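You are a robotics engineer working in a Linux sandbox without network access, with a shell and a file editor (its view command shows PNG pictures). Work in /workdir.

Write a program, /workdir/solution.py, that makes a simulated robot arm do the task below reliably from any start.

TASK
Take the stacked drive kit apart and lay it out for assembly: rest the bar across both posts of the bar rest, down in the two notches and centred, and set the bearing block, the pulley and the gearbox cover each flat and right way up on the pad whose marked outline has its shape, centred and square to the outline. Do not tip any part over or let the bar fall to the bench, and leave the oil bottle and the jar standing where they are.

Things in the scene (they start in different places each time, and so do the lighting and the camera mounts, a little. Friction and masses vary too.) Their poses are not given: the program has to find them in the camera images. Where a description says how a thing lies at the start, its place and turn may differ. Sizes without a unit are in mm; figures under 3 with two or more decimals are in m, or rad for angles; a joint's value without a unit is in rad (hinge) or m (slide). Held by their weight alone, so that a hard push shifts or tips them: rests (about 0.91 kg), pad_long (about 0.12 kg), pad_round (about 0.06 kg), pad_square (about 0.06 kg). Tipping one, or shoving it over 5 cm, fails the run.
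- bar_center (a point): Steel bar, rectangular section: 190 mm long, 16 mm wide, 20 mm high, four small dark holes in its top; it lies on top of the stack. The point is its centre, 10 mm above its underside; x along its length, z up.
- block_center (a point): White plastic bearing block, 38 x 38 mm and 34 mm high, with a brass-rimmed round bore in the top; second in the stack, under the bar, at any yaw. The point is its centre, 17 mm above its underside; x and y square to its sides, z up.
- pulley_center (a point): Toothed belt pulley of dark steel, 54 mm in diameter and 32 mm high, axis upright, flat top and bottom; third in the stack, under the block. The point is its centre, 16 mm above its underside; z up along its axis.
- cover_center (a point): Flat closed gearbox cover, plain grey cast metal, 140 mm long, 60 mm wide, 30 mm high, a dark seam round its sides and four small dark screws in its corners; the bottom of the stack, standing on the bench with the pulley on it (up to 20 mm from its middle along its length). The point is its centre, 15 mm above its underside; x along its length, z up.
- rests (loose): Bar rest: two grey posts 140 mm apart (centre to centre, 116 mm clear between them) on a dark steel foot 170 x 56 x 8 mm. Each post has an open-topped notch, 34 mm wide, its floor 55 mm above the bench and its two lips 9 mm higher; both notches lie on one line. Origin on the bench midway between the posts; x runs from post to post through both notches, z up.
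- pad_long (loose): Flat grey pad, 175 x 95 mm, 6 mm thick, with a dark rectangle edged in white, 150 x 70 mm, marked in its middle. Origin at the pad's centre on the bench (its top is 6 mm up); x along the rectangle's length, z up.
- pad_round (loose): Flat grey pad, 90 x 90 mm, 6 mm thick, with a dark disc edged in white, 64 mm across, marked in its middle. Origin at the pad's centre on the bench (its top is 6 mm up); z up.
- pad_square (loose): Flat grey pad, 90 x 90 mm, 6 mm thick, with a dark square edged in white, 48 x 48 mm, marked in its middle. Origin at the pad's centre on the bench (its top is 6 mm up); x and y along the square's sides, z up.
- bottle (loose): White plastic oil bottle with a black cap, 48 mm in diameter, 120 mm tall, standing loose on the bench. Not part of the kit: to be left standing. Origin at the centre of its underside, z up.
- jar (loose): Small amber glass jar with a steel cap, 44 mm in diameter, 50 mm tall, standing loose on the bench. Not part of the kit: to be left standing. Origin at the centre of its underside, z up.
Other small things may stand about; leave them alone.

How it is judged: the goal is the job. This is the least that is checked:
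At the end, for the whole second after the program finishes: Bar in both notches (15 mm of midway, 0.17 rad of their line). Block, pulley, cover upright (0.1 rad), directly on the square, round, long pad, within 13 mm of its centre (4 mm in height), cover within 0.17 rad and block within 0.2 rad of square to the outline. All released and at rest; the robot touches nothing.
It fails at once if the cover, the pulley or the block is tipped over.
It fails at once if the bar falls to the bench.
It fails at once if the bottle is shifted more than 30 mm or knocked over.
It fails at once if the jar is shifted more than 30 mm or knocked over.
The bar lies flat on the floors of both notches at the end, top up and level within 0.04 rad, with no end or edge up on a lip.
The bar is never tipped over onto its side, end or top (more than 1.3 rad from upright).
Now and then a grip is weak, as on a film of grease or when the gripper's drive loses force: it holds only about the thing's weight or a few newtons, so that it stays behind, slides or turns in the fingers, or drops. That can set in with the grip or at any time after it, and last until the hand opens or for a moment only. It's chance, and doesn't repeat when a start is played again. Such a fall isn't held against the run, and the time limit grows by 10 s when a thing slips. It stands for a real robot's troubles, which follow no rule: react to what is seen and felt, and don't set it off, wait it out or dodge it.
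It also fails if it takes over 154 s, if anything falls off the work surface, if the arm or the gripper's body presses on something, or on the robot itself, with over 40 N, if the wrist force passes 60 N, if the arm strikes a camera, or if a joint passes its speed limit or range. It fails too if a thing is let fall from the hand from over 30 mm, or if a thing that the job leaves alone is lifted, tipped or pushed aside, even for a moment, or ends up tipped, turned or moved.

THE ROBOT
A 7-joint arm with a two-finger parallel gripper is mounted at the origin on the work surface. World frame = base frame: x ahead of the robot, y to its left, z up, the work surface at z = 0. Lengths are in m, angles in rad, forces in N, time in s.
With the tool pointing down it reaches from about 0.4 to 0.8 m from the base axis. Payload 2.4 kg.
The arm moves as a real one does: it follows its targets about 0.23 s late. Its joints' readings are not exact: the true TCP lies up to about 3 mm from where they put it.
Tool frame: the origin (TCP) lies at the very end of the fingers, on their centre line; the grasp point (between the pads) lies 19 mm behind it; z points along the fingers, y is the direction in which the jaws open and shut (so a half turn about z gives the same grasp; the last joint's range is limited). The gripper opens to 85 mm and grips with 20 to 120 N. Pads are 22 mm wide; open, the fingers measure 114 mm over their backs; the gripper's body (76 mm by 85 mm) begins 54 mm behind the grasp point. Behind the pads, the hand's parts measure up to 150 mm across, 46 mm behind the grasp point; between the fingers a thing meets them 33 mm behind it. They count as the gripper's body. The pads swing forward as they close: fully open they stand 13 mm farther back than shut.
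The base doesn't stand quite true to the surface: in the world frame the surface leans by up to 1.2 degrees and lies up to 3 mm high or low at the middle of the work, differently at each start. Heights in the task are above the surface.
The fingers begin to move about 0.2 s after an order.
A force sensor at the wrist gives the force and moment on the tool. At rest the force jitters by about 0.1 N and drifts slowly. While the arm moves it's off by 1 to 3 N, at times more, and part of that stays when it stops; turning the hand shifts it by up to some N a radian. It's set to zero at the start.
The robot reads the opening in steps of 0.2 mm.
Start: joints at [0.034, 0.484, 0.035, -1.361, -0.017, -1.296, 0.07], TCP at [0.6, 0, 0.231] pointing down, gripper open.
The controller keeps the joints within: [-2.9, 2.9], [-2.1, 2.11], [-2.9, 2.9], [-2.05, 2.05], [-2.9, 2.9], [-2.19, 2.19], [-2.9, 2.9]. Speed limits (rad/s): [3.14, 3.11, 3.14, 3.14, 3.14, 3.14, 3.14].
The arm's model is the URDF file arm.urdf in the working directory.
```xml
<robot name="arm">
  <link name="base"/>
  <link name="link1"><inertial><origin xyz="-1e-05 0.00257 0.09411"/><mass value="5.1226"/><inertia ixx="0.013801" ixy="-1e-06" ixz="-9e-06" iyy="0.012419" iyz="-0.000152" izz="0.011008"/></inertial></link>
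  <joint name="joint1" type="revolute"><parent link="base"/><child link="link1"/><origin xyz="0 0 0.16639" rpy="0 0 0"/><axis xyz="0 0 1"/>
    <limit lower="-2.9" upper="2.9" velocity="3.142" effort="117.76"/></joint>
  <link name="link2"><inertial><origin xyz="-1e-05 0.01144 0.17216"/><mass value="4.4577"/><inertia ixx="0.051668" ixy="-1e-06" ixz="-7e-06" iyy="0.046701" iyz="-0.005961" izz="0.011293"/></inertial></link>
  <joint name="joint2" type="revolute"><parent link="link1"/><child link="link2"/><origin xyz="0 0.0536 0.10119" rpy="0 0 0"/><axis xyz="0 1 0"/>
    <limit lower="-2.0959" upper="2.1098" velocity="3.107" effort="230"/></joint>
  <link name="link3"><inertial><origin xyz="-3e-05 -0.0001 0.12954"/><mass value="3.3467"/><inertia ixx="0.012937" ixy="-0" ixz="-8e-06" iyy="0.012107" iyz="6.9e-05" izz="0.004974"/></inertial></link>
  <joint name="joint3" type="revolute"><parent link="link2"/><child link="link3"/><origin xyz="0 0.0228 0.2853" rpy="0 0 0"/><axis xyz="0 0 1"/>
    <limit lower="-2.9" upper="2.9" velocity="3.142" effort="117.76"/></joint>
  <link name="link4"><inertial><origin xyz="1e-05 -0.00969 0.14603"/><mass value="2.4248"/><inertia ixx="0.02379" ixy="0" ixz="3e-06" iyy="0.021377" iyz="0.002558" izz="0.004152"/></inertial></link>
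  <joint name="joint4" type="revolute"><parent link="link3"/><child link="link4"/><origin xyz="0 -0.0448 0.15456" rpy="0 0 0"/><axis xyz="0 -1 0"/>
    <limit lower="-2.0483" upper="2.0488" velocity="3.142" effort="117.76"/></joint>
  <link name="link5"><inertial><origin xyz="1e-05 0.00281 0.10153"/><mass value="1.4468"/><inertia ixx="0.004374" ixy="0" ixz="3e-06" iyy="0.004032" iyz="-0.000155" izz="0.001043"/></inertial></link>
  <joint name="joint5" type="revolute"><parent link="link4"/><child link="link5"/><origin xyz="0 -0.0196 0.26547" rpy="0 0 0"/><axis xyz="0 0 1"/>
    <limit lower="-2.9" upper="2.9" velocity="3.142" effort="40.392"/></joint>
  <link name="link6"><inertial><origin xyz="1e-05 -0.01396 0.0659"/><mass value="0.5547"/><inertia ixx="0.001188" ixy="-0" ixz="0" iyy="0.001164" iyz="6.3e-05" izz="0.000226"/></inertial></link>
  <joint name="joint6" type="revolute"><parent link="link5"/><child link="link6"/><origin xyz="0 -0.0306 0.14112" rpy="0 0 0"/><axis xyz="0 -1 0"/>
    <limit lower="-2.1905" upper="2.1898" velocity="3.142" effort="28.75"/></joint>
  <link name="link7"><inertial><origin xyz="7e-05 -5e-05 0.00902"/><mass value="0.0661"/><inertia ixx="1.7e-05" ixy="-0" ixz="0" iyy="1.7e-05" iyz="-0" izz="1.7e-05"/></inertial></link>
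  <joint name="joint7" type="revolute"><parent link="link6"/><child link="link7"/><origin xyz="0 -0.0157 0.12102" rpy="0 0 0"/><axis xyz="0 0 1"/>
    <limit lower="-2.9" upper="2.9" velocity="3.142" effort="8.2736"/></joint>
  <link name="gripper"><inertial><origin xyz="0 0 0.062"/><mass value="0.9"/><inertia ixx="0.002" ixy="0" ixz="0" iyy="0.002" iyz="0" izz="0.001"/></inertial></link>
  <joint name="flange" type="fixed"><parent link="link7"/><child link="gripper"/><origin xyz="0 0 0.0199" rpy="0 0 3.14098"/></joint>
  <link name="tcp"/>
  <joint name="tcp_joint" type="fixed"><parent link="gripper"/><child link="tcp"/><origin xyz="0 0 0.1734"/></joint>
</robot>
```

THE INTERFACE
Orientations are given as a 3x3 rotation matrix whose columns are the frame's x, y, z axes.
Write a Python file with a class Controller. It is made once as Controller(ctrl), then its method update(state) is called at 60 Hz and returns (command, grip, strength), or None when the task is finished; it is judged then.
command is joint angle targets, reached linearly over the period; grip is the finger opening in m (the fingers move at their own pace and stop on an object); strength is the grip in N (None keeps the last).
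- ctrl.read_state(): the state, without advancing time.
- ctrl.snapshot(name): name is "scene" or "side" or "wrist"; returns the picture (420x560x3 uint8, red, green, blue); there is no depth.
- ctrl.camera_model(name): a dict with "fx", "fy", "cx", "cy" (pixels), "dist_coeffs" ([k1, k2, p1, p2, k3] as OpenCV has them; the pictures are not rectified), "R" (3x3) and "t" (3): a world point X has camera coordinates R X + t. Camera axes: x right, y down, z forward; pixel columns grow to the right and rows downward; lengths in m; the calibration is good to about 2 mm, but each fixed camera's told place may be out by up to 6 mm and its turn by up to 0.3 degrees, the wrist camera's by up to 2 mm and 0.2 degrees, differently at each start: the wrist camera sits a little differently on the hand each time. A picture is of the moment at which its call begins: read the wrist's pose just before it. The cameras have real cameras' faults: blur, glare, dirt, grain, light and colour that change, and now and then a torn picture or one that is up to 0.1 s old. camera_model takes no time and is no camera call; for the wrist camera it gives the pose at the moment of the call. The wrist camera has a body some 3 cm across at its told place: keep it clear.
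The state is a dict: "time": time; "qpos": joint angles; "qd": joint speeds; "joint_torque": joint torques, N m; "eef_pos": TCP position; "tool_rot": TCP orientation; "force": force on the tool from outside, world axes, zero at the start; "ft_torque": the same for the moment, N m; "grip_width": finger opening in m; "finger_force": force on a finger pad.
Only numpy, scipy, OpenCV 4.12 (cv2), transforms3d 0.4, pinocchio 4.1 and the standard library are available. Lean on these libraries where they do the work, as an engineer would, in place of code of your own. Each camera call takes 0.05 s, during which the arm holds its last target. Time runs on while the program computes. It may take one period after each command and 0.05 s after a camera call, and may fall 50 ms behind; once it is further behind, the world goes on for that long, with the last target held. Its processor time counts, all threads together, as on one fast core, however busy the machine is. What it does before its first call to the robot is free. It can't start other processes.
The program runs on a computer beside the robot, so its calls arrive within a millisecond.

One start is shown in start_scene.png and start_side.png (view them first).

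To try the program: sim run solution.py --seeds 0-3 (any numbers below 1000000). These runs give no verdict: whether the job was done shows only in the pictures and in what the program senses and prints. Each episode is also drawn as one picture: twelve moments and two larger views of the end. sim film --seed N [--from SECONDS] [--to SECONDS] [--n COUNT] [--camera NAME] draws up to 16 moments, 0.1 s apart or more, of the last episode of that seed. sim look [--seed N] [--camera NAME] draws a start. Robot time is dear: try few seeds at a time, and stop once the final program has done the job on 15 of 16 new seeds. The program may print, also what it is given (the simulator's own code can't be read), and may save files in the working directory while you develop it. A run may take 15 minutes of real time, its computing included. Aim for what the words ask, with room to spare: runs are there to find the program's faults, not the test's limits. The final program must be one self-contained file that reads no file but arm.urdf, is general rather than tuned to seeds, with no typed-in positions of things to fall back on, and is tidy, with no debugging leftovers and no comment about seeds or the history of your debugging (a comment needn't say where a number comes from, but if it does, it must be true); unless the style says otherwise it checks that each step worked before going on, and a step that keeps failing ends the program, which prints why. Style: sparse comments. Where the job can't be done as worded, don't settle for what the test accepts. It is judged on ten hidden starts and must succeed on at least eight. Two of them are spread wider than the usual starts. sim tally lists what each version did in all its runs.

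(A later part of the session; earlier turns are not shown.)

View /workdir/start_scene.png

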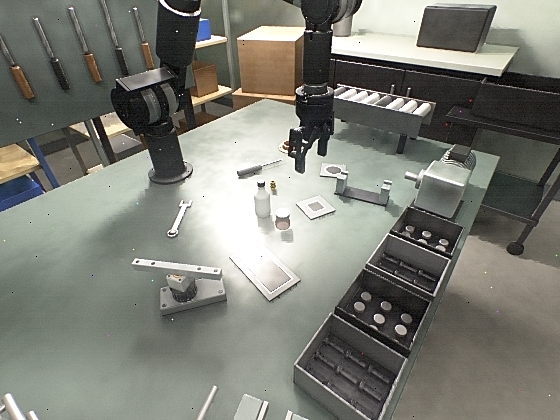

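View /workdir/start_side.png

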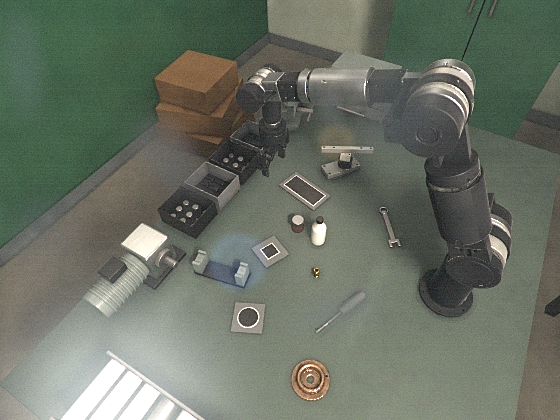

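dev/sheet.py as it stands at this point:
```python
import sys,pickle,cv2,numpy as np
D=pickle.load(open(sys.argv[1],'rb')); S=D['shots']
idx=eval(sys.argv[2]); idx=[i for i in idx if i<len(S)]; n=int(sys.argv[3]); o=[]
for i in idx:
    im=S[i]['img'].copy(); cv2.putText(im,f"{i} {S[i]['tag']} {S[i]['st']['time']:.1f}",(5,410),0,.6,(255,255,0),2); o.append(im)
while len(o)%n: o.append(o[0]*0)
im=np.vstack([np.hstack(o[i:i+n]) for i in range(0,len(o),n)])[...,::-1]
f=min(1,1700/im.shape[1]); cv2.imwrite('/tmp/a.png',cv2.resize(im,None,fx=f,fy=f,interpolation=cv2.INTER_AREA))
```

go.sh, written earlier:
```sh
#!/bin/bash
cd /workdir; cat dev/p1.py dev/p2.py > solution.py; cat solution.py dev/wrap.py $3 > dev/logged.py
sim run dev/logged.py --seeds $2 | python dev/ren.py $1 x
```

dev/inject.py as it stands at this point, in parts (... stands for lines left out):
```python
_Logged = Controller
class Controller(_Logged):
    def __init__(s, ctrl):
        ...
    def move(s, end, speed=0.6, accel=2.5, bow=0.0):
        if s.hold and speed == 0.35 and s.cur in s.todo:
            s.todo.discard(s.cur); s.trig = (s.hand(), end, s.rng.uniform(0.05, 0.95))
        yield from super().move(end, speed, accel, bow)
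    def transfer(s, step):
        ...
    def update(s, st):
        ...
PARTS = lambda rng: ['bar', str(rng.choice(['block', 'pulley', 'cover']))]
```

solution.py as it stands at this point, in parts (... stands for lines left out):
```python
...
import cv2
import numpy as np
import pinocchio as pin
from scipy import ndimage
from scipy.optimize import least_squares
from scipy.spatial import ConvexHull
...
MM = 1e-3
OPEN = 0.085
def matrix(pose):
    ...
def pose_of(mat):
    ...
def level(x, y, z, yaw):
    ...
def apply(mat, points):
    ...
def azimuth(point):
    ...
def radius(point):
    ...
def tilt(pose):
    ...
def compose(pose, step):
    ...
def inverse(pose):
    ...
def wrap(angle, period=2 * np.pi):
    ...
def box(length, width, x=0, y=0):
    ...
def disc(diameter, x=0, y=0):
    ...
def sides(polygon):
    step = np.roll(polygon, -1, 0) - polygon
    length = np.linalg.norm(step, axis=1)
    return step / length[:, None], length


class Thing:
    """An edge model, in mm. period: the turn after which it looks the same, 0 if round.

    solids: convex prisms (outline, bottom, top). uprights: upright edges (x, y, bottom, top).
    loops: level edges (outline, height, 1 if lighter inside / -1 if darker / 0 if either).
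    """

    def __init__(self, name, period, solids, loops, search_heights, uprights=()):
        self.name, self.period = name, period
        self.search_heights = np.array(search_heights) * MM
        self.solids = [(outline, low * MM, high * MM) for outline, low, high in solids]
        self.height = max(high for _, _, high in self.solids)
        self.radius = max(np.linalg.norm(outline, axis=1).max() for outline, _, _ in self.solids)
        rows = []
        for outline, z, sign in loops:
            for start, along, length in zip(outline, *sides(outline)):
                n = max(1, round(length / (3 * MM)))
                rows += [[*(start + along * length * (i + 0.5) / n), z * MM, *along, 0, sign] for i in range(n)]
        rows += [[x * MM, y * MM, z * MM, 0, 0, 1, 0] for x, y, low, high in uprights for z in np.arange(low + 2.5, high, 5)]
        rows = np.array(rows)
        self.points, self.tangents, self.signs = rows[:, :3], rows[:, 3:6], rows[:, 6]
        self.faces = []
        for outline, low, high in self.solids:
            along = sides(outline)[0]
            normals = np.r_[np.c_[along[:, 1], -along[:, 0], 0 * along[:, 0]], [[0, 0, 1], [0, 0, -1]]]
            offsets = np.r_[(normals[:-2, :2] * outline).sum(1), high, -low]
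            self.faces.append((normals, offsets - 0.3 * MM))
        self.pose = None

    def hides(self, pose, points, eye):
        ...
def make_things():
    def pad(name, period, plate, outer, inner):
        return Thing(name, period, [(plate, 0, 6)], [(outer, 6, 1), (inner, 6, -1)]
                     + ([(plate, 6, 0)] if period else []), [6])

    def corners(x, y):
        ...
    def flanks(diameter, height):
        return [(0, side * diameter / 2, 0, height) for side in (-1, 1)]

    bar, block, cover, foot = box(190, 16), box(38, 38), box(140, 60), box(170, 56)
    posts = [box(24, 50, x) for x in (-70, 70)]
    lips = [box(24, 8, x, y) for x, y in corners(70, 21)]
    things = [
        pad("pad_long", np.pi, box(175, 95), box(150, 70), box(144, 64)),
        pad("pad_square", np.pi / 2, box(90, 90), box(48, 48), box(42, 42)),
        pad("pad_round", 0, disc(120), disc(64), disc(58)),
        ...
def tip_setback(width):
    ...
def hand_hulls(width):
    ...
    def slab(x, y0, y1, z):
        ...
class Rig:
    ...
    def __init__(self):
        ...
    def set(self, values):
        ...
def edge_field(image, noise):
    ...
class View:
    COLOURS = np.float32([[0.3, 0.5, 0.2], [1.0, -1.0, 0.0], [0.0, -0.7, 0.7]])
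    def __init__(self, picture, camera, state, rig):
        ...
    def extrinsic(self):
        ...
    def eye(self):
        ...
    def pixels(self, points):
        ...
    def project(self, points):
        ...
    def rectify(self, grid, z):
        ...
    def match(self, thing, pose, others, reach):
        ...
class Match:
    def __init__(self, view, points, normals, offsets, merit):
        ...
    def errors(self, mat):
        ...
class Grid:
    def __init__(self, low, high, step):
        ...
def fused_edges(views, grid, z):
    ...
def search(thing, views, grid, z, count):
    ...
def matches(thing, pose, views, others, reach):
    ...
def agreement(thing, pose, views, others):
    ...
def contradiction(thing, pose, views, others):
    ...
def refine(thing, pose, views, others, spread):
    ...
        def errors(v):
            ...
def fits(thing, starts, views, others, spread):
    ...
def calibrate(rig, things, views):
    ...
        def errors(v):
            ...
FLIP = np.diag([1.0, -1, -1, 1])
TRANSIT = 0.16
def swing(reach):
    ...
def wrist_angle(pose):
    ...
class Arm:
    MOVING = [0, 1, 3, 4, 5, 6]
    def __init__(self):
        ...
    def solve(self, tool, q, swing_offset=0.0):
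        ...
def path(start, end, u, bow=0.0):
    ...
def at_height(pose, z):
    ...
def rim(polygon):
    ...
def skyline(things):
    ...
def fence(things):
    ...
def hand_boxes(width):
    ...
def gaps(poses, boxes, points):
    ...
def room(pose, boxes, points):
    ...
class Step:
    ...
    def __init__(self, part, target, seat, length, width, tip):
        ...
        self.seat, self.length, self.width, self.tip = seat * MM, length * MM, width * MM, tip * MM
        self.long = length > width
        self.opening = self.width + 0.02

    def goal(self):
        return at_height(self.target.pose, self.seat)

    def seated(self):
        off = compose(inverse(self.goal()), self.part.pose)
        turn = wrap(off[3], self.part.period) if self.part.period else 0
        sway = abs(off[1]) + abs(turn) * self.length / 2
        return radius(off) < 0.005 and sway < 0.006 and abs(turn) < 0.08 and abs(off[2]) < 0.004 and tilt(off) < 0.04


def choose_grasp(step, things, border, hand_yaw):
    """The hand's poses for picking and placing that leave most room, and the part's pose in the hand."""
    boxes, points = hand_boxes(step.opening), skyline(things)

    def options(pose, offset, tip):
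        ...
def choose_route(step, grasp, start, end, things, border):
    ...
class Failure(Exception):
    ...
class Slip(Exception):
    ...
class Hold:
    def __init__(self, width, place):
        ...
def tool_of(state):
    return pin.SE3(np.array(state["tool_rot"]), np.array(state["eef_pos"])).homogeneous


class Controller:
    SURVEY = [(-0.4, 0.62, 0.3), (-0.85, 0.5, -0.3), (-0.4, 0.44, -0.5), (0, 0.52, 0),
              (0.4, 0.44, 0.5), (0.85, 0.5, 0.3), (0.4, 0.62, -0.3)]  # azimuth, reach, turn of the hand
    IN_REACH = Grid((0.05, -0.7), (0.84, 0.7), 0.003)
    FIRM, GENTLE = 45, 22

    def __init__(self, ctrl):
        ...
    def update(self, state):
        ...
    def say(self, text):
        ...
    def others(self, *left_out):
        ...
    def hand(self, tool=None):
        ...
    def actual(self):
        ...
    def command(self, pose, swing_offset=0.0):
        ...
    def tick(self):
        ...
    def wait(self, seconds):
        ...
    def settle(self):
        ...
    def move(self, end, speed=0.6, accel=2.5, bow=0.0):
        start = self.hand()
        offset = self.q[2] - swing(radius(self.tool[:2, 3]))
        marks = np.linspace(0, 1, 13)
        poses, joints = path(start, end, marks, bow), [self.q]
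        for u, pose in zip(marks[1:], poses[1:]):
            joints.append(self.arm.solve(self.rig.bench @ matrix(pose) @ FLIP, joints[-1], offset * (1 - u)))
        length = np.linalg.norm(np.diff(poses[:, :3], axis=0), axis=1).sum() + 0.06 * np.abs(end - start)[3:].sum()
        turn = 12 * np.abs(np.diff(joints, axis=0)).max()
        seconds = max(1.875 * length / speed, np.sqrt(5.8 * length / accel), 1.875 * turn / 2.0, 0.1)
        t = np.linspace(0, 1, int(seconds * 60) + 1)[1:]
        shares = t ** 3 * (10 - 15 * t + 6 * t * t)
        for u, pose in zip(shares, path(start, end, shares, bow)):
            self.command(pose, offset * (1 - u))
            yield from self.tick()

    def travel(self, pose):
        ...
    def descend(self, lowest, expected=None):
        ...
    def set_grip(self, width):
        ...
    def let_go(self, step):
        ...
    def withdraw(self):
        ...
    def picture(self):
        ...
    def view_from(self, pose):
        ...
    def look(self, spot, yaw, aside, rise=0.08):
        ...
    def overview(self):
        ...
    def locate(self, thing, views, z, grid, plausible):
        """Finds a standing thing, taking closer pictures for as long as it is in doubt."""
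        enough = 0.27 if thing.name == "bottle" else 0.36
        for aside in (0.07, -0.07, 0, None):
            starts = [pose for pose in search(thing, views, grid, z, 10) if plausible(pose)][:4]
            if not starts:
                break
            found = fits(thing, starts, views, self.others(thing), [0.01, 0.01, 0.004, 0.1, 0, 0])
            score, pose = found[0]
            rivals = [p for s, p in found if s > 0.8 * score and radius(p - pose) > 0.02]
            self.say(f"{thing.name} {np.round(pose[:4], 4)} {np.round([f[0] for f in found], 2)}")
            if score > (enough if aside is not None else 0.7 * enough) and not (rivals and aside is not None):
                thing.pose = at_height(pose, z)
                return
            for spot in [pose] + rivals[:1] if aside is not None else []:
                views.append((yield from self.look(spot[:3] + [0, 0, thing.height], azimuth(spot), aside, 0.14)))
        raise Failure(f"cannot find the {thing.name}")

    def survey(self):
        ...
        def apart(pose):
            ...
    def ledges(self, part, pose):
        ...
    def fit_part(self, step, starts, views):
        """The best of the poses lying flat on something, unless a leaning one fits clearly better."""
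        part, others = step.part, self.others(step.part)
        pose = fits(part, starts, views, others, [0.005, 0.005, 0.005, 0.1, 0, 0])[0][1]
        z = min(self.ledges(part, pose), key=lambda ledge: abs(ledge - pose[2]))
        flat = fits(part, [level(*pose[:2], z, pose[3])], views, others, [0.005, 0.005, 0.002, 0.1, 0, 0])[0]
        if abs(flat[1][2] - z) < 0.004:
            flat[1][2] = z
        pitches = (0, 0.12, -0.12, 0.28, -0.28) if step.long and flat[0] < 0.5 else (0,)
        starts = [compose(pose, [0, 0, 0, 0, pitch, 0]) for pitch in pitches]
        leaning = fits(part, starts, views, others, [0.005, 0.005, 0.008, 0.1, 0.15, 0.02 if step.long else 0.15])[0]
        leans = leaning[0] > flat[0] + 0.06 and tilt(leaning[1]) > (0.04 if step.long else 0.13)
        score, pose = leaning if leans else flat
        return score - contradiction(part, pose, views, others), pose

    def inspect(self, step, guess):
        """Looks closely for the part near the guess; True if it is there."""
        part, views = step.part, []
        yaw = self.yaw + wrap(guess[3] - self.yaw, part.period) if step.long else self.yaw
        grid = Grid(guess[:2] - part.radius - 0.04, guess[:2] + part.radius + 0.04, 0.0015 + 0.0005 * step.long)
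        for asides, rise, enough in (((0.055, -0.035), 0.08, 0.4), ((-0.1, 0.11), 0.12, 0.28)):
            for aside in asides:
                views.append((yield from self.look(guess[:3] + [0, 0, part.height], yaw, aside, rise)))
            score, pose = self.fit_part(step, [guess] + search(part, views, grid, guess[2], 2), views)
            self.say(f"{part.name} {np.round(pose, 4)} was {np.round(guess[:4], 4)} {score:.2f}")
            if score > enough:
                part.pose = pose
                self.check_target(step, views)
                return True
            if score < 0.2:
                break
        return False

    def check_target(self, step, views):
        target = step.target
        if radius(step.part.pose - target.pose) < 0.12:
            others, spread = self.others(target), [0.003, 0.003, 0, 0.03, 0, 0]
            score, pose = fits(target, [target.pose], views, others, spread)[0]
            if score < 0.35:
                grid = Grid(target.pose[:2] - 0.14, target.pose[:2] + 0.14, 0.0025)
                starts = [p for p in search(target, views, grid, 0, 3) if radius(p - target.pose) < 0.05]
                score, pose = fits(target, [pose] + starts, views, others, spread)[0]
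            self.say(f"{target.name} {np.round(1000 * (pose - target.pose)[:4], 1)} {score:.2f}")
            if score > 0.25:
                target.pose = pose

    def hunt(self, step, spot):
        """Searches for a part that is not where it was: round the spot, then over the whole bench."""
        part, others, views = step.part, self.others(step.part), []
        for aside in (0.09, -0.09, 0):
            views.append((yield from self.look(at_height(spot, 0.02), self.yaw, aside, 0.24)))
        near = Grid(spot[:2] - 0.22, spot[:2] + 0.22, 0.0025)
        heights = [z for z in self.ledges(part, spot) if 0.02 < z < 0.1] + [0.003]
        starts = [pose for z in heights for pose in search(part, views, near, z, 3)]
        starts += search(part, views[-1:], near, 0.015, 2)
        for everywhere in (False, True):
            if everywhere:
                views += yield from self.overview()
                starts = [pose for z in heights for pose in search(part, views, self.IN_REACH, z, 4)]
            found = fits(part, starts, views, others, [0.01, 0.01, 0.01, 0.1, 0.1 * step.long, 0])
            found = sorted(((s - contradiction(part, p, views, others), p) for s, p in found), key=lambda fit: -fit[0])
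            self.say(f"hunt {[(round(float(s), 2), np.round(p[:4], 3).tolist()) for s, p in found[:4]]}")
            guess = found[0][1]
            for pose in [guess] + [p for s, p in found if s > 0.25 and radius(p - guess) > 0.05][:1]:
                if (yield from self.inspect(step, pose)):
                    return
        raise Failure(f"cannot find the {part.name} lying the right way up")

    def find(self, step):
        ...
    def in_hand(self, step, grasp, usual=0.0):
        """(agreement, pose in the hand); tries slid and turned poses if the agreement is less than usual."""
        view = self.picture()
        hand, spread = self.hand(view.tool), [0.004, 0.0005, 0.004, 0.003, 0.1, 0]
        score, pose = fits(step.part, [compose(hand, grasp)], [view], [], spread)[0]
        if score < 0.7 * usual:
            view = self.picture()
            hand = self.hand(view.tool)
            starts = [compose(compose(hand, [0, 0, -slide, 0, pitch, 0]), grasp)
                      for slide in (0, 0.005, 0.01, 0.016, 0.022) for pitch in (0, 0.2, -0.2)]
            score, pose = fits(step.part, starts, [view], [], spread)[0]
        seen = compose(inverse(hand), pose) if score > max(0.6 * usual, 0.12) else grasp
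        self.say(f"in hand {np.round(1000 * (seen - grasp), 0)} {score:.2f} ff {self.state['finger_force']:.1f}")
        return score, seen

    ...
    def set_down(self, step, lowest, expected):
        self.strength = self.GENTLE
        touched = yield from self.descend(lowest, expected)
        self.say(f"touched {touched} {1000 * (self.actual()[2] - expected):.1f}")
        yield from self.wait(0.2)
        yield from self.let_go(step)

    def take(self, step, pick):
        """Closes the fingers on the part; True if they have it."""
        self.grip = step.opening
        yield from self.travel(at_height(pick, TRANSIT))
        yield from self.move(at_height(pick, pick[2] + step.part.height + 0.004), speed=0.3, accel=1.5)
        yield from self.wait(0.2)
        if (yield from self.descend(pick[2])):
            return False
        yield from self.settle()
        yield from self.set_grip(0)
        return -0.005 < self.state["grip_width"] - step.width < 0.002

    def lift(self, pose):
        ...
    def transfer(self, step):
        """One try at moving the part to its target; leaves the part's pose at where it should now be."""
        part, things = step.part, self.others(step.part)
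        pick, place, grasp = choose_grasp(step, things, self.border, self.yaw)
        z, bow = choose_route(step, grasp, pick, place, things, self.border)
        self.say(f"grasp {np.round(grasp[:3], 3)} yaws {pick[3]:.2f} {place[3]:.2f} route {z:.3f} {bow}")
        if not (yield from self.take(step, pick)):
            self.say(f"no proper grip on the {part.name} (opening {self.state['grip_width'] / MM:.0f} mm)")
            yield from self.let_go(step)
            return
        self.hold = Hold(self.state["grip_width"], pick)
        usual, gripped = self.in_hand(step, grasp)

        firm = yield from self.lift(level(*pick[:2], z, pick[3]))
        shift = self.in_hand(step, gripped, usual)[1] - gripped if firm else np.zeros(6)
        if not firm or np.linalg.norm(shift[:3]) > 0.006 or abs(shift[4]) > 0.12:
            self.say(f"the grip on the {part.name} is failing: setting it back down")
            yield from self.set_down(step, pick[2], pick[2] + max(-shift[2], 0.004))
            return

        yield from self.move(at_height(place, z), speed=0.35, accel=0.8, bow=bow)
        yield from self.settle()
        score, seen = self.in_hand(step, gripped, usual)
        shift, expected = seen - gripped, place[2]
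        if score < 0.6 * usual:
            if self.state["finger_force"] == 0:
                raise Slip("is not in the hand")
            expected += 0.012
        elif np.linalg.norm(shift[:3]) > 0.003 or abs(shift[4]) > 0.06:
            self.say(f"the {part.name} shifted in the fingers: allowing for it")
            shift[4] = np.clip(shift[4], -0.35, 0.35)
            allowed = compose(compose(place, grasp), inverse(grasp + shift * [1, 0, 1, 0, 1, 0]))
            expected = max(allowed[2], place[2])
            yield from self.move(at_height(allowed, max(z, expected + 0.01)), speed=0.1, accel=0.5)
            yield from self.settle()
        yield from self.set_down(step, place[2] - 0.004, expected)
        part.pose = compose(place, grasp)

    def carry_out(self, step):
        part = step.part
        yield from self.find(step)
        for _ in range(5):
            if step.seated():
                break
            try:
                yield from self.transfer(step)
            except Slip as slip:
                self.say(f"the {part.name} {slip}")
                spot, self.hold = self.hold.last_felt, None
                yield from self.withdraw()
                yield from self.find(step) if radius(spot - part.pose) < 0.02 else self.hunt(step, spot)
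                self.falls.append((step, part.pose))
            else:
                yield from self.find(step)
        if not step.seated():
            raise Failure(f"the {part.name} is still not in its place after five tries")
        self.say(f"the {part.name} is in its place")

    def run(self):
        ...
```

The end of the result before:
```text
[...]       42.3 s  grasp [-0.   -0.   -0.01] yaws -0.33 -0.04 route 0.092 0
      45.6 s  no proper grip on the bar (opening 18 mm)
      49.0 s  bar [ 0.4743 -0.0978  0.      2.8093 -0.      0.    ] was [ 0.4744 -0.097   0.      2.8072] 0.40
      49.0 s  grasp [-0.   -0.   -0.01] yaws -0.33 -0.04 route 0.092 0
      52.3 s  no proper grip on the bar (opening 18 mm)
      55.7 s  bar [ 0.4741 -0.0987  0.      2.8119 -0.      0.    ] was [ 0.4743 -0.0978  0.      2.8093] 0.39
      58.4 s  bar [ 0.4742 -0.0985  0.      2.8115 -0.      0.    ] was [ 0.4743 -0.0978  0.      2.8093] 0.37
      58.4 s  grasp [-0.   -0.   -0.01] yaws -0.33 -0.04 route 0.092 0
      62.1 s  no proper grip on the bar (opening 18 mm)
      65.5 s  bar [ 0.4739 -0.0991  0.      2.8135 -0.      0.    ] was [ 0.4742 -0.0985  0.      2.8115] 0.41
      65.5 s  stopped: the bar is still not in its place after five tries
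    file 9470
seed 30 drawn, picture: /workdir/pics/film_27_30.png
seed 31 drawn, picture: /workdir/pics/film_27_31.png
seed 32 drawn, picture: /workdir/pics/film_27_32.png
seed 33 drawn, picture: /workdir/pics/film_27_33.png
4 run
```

```bash
cd /workdir; sim film --seed 33 --from 22.7 --to 23.9 --n 12 --camera wrist; sim film --seed 30 --from 34.8 --to 36 --n 12 --camera wrist
```

```text
picture: /workdir/pics/part_0_33.png
picture: /workdir/pics/part_1_30.png
```

View /workdir/pics/part_0_33.png

View /workdir/pics/part_1_30.png

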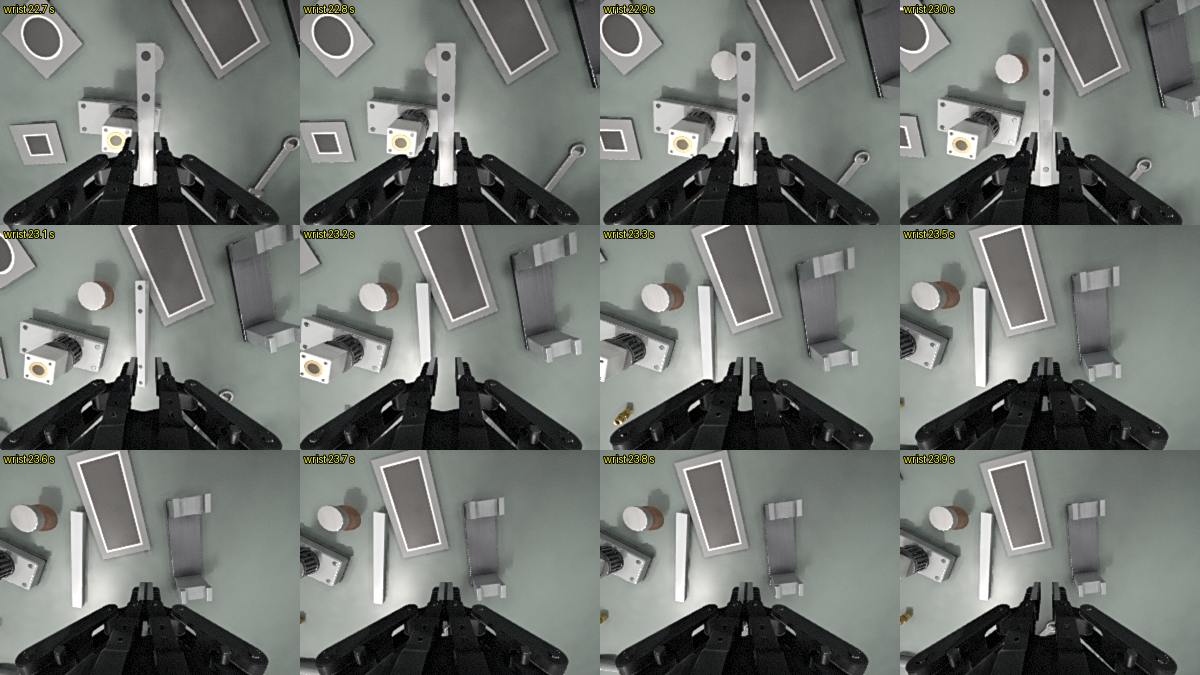

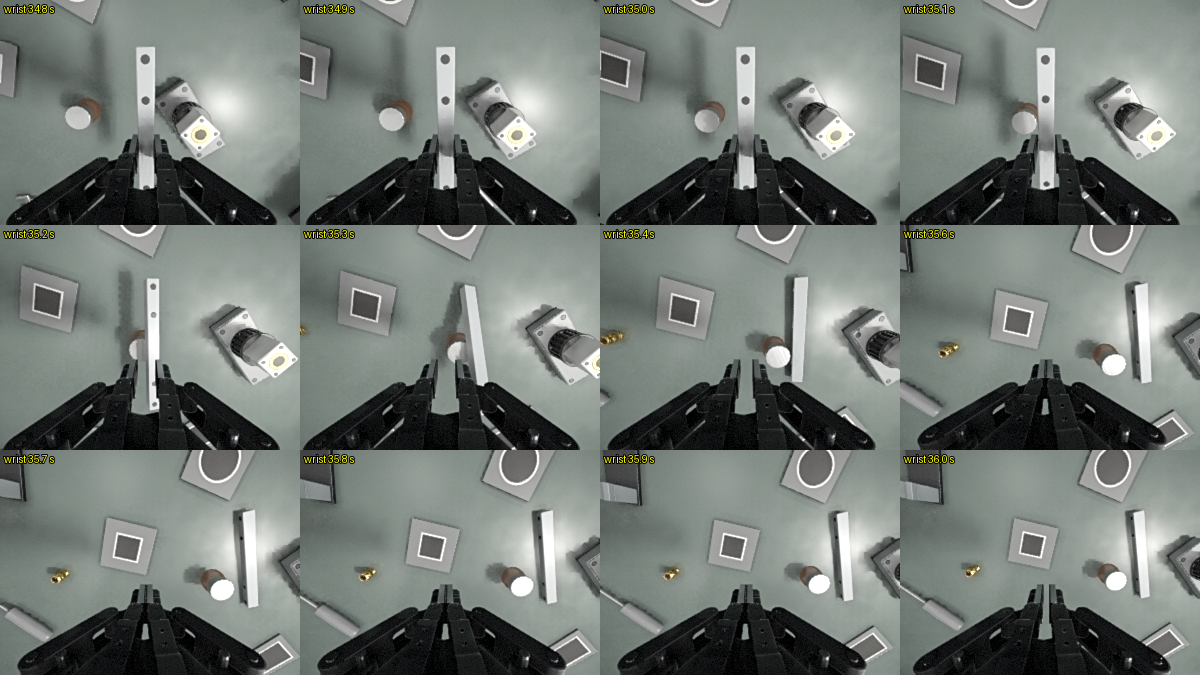

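```bash
cd /workdir; cat > dev/t4.py <<'E'
import sys,pickle,time; sys.path.insert(0,'.'); sys.path.insert(0,'dev')
from solution import *
np.set_printoptions(precision=3,suppress=True,linewidth=150)
for f in ('g30','f20','d12'):
    S=pickle.load(open(f'data/{f}.pkl','rb'))['shots'][:8]; rig=Rig(); T=make_things(); V=[View(s['img'],s['cam'],s['st'],rig) for s in S]
    for n in ('pad_round','pad_square'):
        print(f,n,[(round(float(s),2),p[:3]) for s,p in fits(T[n],search(T[n],V,Controller.IN_REACH,0,4),V,[],[.01,.01,.004,.1,0,0])])
E
OMP_NUM_THREADS=1 python dev/t4.py; python dev/sheet.py data/g30.pkl "range(0,12)" 4
```

View /tmp/a.png

```text
g30 pad_round [(0.47, array([ 0.652, -0.039,  0.004])), (0.45, array([0.239, 0.425, 0.008])), (0.16, array([0.459, 0.05 , 0.001])), (0.14, array([0.256, 0.435, 0.001]))]
g30 pad_square [(0.58, array([0.467, 0.043, 0.   ])), (0.32, array([ 0.448,  0.04 , -0.   ])), (0.29, array([0.488, 0.047, 0.   ])), (0.27, array([0.464, 0.064, 0.   ]))]
f20 pad_round [(0.69, array([0.543, 0.064, 0.005])), (0.42, array([0.239, 0.423, 0.009])), (0.21, array([0.255, 0.436, 0.001])), (0.15, array([ 0.362, -0.301,  0.004]))]
f20 pad_square [(0.67, array([ 0.354, -0.306,  0.007])), (0.27, array([0.55 , 0.233, 0.002])), (0.25, array([0.639, 0.279, 0.002])), (0.23, array([0.649, 0.26 , 0.002]))]
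d12 pad_round [(0.7, array([ 0.43 , -0.328,  0.007])), (0.44, array([0.239, 0.425, 0.011])), (0.24, array([ 0.252,  0.41 , -0.002])), (0.17, array([0.253, 0.438, 0.002]))]
d12 pad_square [(0.57, array([ 0.61 , -0.271,  0.006])), (0.36, array([ 0.432, -0.329,  0.006])), (0.26, array([0.55 , 0.411, 0.002])), (0.24, array([ 0.456,  0.449, -0.001]))]
```

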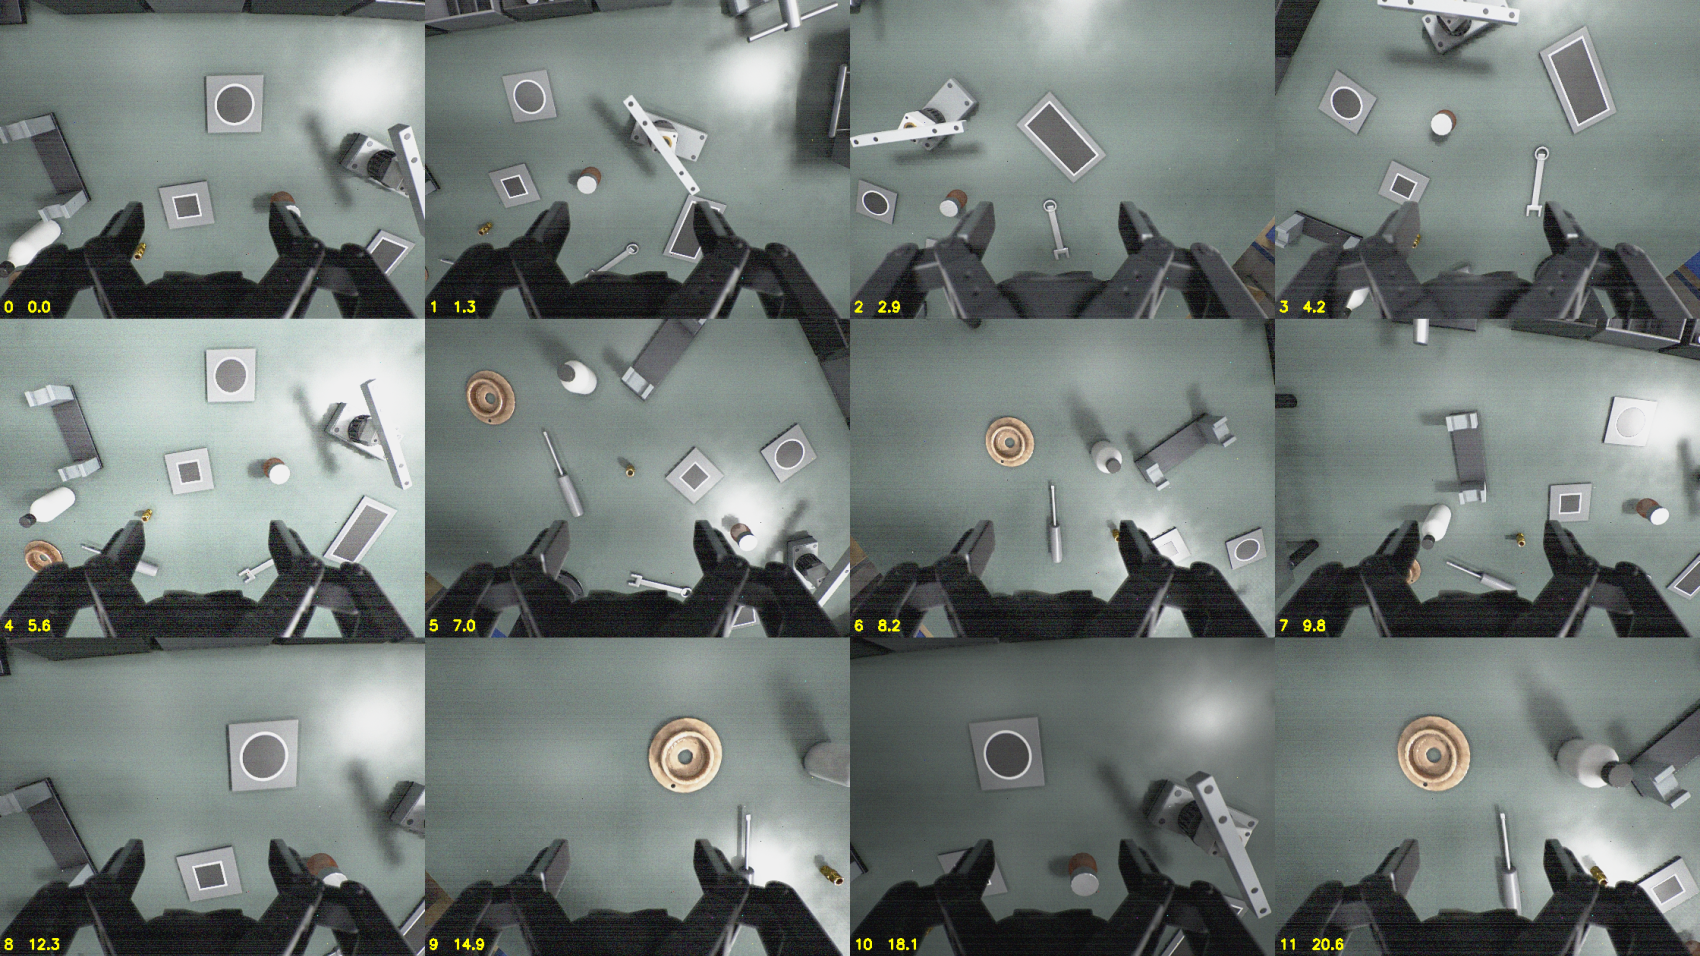

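```bash
cd /workdir; python - <<'E'
def rep(a,b):
    global s
    assert s.count(a)==1,a
    s=s.replace(a,b)
s=open('dev/p1.py').read()
rep('''        return Thing(name, period, [(plate, 0, 6)], [(outer, 6, 1), (inner, 6, -1)]
                     + ([(plate, 6, 0)] if period else []), [6])
''','''        return Thing(name, period, [(plate, 0, 6)], [(outer, 6, 1), (inner, 6, -1), (plate, 6, 0)], [6], plain=7)
''')
rep('pad("pad_round", 0, disc(120),','pad("pad_round", np.pi / 2, box(90, 90),')
rep("search_heights, uprights=()):","search_heights, uprights=(), plain=3):")
rep("n = max(1, round(length / (3 * MM)))","n = max(1, round(length / MM / (3 if sign else plain)))")
rep("1 if lighter inside / -1 if darker / 0 if either).\n","1 if lighter inside / -1 if darker / 0 if either).\n    plain: the spacing of points on the loops marked 0.\n")
open('dev/p1.py','w').write(s)
s=open('dev/p2.py').read()
rep('''        enough = 0.27 if thing.name == "bottle" else 0.36
        for aside in (0.07, -0.07, 0, None):
''','''        for aside in (0.07, -0.07, 0, None):
''')
rep('''            rivals = [p for s, p in found if s > 0.8 * score and radius(p - pose) > 0.02]
''','''            rivals = [p for s, p in found if s > 0.75 * score and radius(p - pose) > 0.06]
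''')
rep('''            if score > (enough if aside is not None else 0.7 * enough) and not (rivals and aside is not None):
                thing.pose = at_height(pose, z)
                return
            for spot in [pose] + rivals[:1] if aside is not None else []:
                views.append((yield from self.look(spot[:3] + [0, 0, thing.height], azimuth(spot), aside, 0.14)))
''','''            sure, last = self.SURE[thing.name], aside is None
            if score > 0.7 * sure if last else score > sure and not rivals:
                thing.pose = at_height(pose, z)
                return
            for spot in [] if last else [pose] + rivals[:1]:
                views.append((yield from self.look(spot[:3] + [0, 0, thing.height], azimuth(spot), aside, 0.14)))
''')
rep('''    FIRM, GENTLE = 45, 22
''','''    SURE = dict(pad_long=0.42, pad_round=0.44, pad_square=0.44, bar=0.4, cover=0.35, rests=0.4, jar=0.42, bottle=0.28)
    FIRM, GENTLE = 45, 22
''')
rep('''        seconds = max(1.875 * length / speed, np.sqrt(5.8 * length / accel), 1.875 * turn / 2.0, 0.1)
        t = np.linspace(0, 1, int(seconds * 60) + 1)[1:]
        shares = t ** 3 * (10 - 15 * t + 6 * t * t)
        for u, pose''','''        cruise = max(length / speed, turn / 1.8, np.sqrt(2 * length / accel), 0.05)
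        ramp = max(2 * length / cruise / accel, 0.3 * turn / cruise)
        shares = np.cumsum(np.convolve(np.ones(round(60 * cruise)), np.bartlett(round(60 * ramp) + 3)[1:-1]))
        shares /= shares[-1]
        for u, pose''')
rep("speed=0.35, accel=0.8, bow=bow","speed=0.19, accel=0.8, bow=bow")
rep('''        score, pose = leaning if leans else flat
''','''        score, pose = leaning if leans else flat
        pose[2] = max(pose[2], 0)
''')
rep('''        if not (yield from self.take(step, pick)):
            self.say(f"no proper grip on the {part.name} (opening {self.state['grip_width'] / MM:.0f} mm)")
            yield from self.let_go(step)
            return
''','''        if not (yield from self.take(step, pick)):
            width = self.state["grip_width"]
            yield from self.let_go(step)
            if 0 < part.height - width < 0.003 and self.falls:
                raise Failure(f"the {part.name} has fallen on its side")
            self.say(f"no proper grip on the {part.name} (opening {width / MM:.0f} mm)")
            return
''')
open('dev/p2.py','w').write(s)
E
sed -i 's/speed == 0.35/speed == 0.19/' dev/inject.py
cat dev/p1.py dev/p2.py > solution.py
cat > dev/t5.py <<'E'
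import sys,pickle,time; sys.path.insert(0,'.')
import solution
from solution import *
np.set_printoptions(precision=3,suppress=True,linewidth=150)
class Fake(Controller):
    def __init__(s,S):
        s.rig,s.things=Rig(),make_things(); s.V=[View(x['img'],x['cam'],x['st'],s.rig) for x in S]; s.out=[]
    def picture(s): return s.V[0]
    def overview(s): return s.V[1:]; yield
    def locate(s,thing,views,z,grid,pl):
        f=fits(thing,[p for p in search(thing,views,grid,z,10) if pl(p)][:4],views,s.others(thing),[0.01,0.01,0.004,0.1,0,0])
        r=[(a,p) for a,p in f if radius(p-f[0][1])>0.06]; thing.pose=at_height(f[0][1],z)
        s.out.append('%s %.2f/%.2f'%(thing.name[-6:],f[0][0],r[0][0] if r else 0)+(str(r[0][1][:2].round(2)) if r and r[0][0]>.62*f[0][0] else '')); return; yield
for f in sys.argv[1:]:
    c=Fake(pickle.load(open(f'data/{f}.pkl','rb'))['shots'][:8]); list(c.survey()); print(f,' '.join(c.out),flush=True)
E
export OMP_NUM_THREADS=1 OPENBLAS_NUM_THREADS=1; echo d0 d6 d7 d8 d9 d10 d11 d12 e1 e2 f0 f6 f20 f21 g30 g31 g32 g33 | xargs -n 5 -P 4 python dev/t5.py
```

```text
g31 d_long 0.73/0.00 _round 0.72/0.19 square 0.73/0.00 bar 0.68/0.16 cover 0.52/0.00 rests 0.60/0.00 jar 0.65/0.23 bottle 0.47/0.14
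d0 d_long 0.47/0.27 _round 0.65/0.20 square 0.65/0.27 bar 0.46/0.24 cover 0.37/0.00 rests 0.52/0.16 jar 0.67/0.29 bottle 0.44/0.10
f0 d_long 0.28/0.25[0.58 0.17] _round 0.59/0.24 square 0.59/0.14 bar 0.35/0.23[ 0.76 -0.04] cover 0.41/0.00 rests 0.51/0.22 jar 0.63/0.28 bottle 0.44/0.14
d10 d_long 0.68/0.25 _round 0.56/0.17 square 0.61/0.00 bar 0.66/0.23 cover 0.57/0.00 rests 0.60/0.21 jar 0.68/0.25 bottle 0.45/0.21
d6 d_long 0.65/0.22 _round 0.64/0.14 square 0.64/0.17 bar 0.64/0.29 cover 0.43/0.00 rests 0.46/0.00 jar 0.61/0.17 bottle 0.33/0.13
d11 d_long 0.68/0.00 _round 0.73/0.20 square 0.58/0.00 bar 0.68/0.17 cover 0.59/0.00 rests 0.48/0.06 jar 0.64/0.24 bottle 0.44/0.14
f6 d_long 0.63/0.22 _round 0.64/0.14 square 0.64/0.17 bar 0.64/0.29 cover 0.43/0.00 rests 0.46/0.21 jar 0.62/0.17 bottle 0.32/0.09
g32 d_long 0.64/0.15 _round 0.51/0.19 square 0.55/0.00 bar 0.64/0.25 cover 0.53/0.00 rests 0.57/0.12 jar 0.69/0.31 bottle 0.41/0.16
d12 d_long 0.58/0.00 _round 0.69/0.32 square 0.55/0.17 bar 0.66/0.28 cover 0.52/0.00 rests 0.59/0.11 jar 0.69/0.35 bottle 0.43/0.17
d7 d_long 0.73/0.14 _round 0.71/0.21 square 0.67/0.19 bar 0.72/0.13 cover 0.52/0.00 rests 0.61/0.00 jar 0.68/0.28 bottle 0.43/0.22
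f20 d_long 0.72/0.27 _round 0.67/0.31 square 0.68/0.00 bar 0.66/0.17 cover 0.48/0.00 rests 0.57/0.00 jar 0.69/0.27 bottle 0.37/0.17
g33 d_long 0.59/0.14 _round 0.55/0.16 square 0.56/0.17 bar 0.67/0.31 cover 0.53/0.00 rests 0.51/0.17 jar 0.65/0.27 bottle 0.40/0.26[0.25 0.43]
e1 d_long 0.63/0.30 _round 0.61/0.17 square 0.67/0.18 bar 0.70/0.00 cover 0.55/0.00 rests 0.54/0.17 jar 0.66/0.25 bottle 0.42/0.17
d8 d_long 0.65/0.00 _round 0.63/0.20 square 0.63/0.16 bar 0.71/0.23 cover 0.54/0.00 rests 0.58/0.23 jar 0.68/0.33 bottle 0.41/0.17
f21 d_long 0.71/0.11 _round 0.76/0.18 square 0.69/0.00 bar 0.73/0.13 cover 0.54/0.00 rests 0.62/0.16 jar 0.64/0.27 bottle 0.43/0.28[0.25 0.43]
e2 d_long 0.68/0.00 _round 0.67/0.21 square 0.64/0.26 bar 0.69/0.23 cover 0.53/0.00 rests 0.55/0.08 jar 0.68/0.28 bottle 0.41/0.17
d9 d_long 0.72/0.23 _round 0.73/0.18 square 0.67/0.00 bar 0.64/0.00 cover 0.50/0.00 rests 0.51/0.05 jar 0.67/0.31 bottle 0.41/0.12
g30 d_long 0.60/0.20 _round 0.49/0.34[0.24 0.42] square 0.58/0.00 bar 0.58/0.23 cover 0.40/0.00 rests 0.51/0.34[ 0.81 -0.11] jar 0.60/0.28 bottle 0.39/0.17
```

```bash
cd /workdir; python - <<'E'
import re
s=open('dev/p2.py').read()
def rep(a,b):
    global s
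    assert s.count(a)==1,a
    s=s.replace(a,b)
for key in ['self.say(f"{thing.name} {np.round','self.say(f"{part.name} {np.round','self.say(f"{target.name} {np.round','self.say(f"hunt','self.say(f"in hand','self.say(f"touched','self.say(f"grasp']:
    L=s.split('\n'); n=[l for l in L if key not in l]; assert len(n)==len(L)-1,key; s='\n'.join(n)
rep("bottle=0.28","bottle=0.32")
rep("-0.005 < self.state[\"grip_width\"] - step.width < 0.002","-0.004 < self.state[\"grip_width\"] - step.width < 0.001")
rep('''        touched = yield from self.descend(lowest, expected)
        yield from self.wait(0.2)
''','''        yield from self.descend(lowest, expected)
        yield from self.wait(0.2)
''')
rep('''    def seated(self):
        off = compose(inverse(self.goal()), self.part.pose)
        turn = wrap(off[3], self.part.period) if self.part.period else 0
        sway = abs(off[1]) + abs(turn) * self.length / 2
        return radius(off) < 0.005 and sway < 0.006 and abs(turn) < 0.08 and abs(off[2]) < 0.004 and tilt(off) < 0.04
''','''    def error(self):
        off = compose(inverse(self.goal()), self.part.pose)
        off[3] = wrap(off[3], self.part.period) if self.part.period else 0
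        return off

    def seated(self):
        off = self.error()
        sway = abs(off[1]) + abs(off[3]) * self.length / 2
        return radius(off) < 0.005 and sway < 0.006 and abs(off[3]) < 0.08 and abs(off[2]) < 0.004 and tilt(off) < 0.04
''')
rep('''        self.say(f"the {part.name} is in its place")''','''        off = step.error()
        self.say(f"the {part.name} is in its place, within {radius(off) / MM:.1f} mm and {abs(off[3]):.3f} rad")''')
open('dev/p2.py','w').write(s)
E
cat >> dev/wrap.py <<'E'
    def fit_part(s, step, starts, views):
        r = super().fit_part(step, starts, views); s.say(f'  {step.part.name} {np.round(r[1], 3)} {r[0]:.2f} ({len(views)})'); return r
    def hunt(s, step, spot):
        s.say(f'  hunt at {np.round(spot[:3], 3)}'); yield from super().hunt(step, spot)
    def descend(s, lowest, expected=None):
        r = yield from super().descend(lowest, expected)
        if expected is not None: s.say(f'  touched {r} {1000 * (s.actual()[2] - expected):.1f}')
        return r
E
sed -i "s/^PARTS.*/PARTS = lambda rng: ['bar'] * (rng.random() < 0.6) + [str(x) for x in rng.choice(['block', 'pulley', 'cover'], 2, replace=False)]/" dev/inject.py
dev/go.sh h 31,33,34,35 dev/inject.py
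```

```text
seed 31: ran (79.83 s, 12.39 s of it while the program computed)
  peaks (forces smoothed over 0.04 s; joint_speed as a share of its limit): {'wrist_N': 10.68, 'joint_speed': 0.44}
  printed:
      19.5 s    bar [ 0.518 -0.299  0.096  1.858 -0.     0.   ] 0.67 (2)
      24.1 s  INJECT bar at 0.29
      24.7 s  the bar left the fingers
      25.1 s    hunt at [ 0.475 -0.302  0.119]
      34.7 s    bar [ 0.504 -0.337  0.039  2.392 -0.21   0.052] 0.61 (2)
      43.9 s    touched True -0.5
      47.7 s    bar [ 0.368 -0.301  0.055  0.199 -0.     0.   ] 0.65 (2)
      47.7 s  the bar is in its place, within 1.6 mm and 0.002 rad
      50.6 s    block [ 0.52  -0.3    0.062  0.164 -0.     0.   ] 0.66 (2)
      55.9 s  INJECT block at 0.27
      56.6 s  the block left the fingers
      57.1 s    hunt at [ 0.651 -0.057  0.085]
      63.0 s    block [ 0.802 -0.213  0.     0.002 -0.     0.   ] 0.21 (2)
      65.0 s    block [ 0.812 -0.232  0.     0.002 -0.     0.   ] 0.14 (4)
      78.3 s    block [ 0.806 -0.214  0.     0.009 -0.     0.   ] 0.20 (2)
      78.3 s  stopped: cannot find the block lying the right way up
    file 20277
seed 33: ran (40.04 s, 9.53 s of it while the program computed)
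  peaks (forces smoothed over 0.04 s; joint_speed as a share of its limit): {'wrist_N': 10.73, 'joint_speed': 0.43}
  printed:
      19.1 s    bar [ 0.51   0.023  0.096  2.444 -0.     0.   ] 0.67 (2)
      24.8 s  INJECT bar at 0.73
      25.4 s  the bar left the fingers
      25.7 s    hunt at [ 0.464 -0.215  0.12 ]
      34.0 s    bar [ 0.473 -0.233  0.     2.908 -0.     0.   ] 0.44 (2)
      38.7 s  stopped: the bar has fallen on its side
    file 20274
seed 34: ran (35.2 s, 10.4 s of it while the program computed)
  peaks (forces smoothed over 0.04 s; joint_speed as a share of its limit): {'wrist_N': 8.94, 'joint_speed': 0.43}
  printed:
      19.4 s    bar [ 0.519 -0.238  0.096  2.402 -0.     0.   ] 0.66 (2)
      23.8 s  INJECT bar at 0.06
      24.4 s  the bar left the fingers
      24.7 s    hunt at [ 0.513 -0.202  0.123]
      33.3 s    bar [ 0.493 -0.135  0.     3.091 -0.     0.   ] 0.59 (2)
      33.3 s  stopped: there is no room for the hand to move the bar
    file 20275
seed 35: ran (67.3 s, 9.42 s of it while the program computed)
  peaks (forces smoothed over 0.04 s; joint_speed as a share of its limit): {'wrist_N': 10.44, 'joint_speed': 0.43}
  printed:
      23.7 s    bar [ 0.5   -0.187  0.096  2.765 -0.     0.   ] 0.53 (2)
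      32.9 s    touched True 0.1
      36.2 s    bar [ 0.459  0.326  0.055 -0.237  0.     0.   ] 0.54 (2)
      36.2 s  the bar is in its place, within 0.8 mm and 0.006 rad
      39.4 s    block [ 0.504 -0.188  0.062  0.243 -0.     0.   ] 0.52 (2)
      44.6 s  INJECT block at 0.87
      45.2 s  the block left the fingers
      45.7 s    hunt at [ 0.376 -0.258  0.085]
      52.0 s    block [ 0.286 -0.21   0.     1.139 -0.     0.   ] 0.10 (2)
      65.8 s    block [ 0.246  0.427  0.     1.334 -0.     0.   ] 0.16 (2)
      65.8 s  stopped: cannot find the block lying the right way up
    file 20279
seed 31 drawn, picture: /workdir/pics/film_31_31.png
seed 33 drawn, picture: /workdir/pics/film_31_33.png
seed 34 drawn, picture: /workdir/pics/film_31_34.png
seed 35 drawn, picture: /workdir/pics/film_31_35.png
4 run
```

```bash
cd /workdir; python - <<'E'
import pickle,cv2,numpy as np
o=[]
for f,t in (('h31',24.7),('h31',56.6),('h33',25.4),('h34',24.4),('h35',45.2)):
    S=pickle.load(open(f'data/{f}.pkl','rb'))['shots']; o.append(np.hstack([s['img'] for s in S if s['st']['time']>t][:3]))
cv2.imwrite('/tmp/a.png',cv2.resize(np.vstack(o)[...,::-1],None,fx=.8,fy=.8,interpolation=cv2.INTER_AREA))
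E
sim film --seed 35 --from 44.7 --to 45.9 --n 12 --camera wrist
```

View /tmp/a.png

```text
picture: /workdir/pics/part_2_35.png
```

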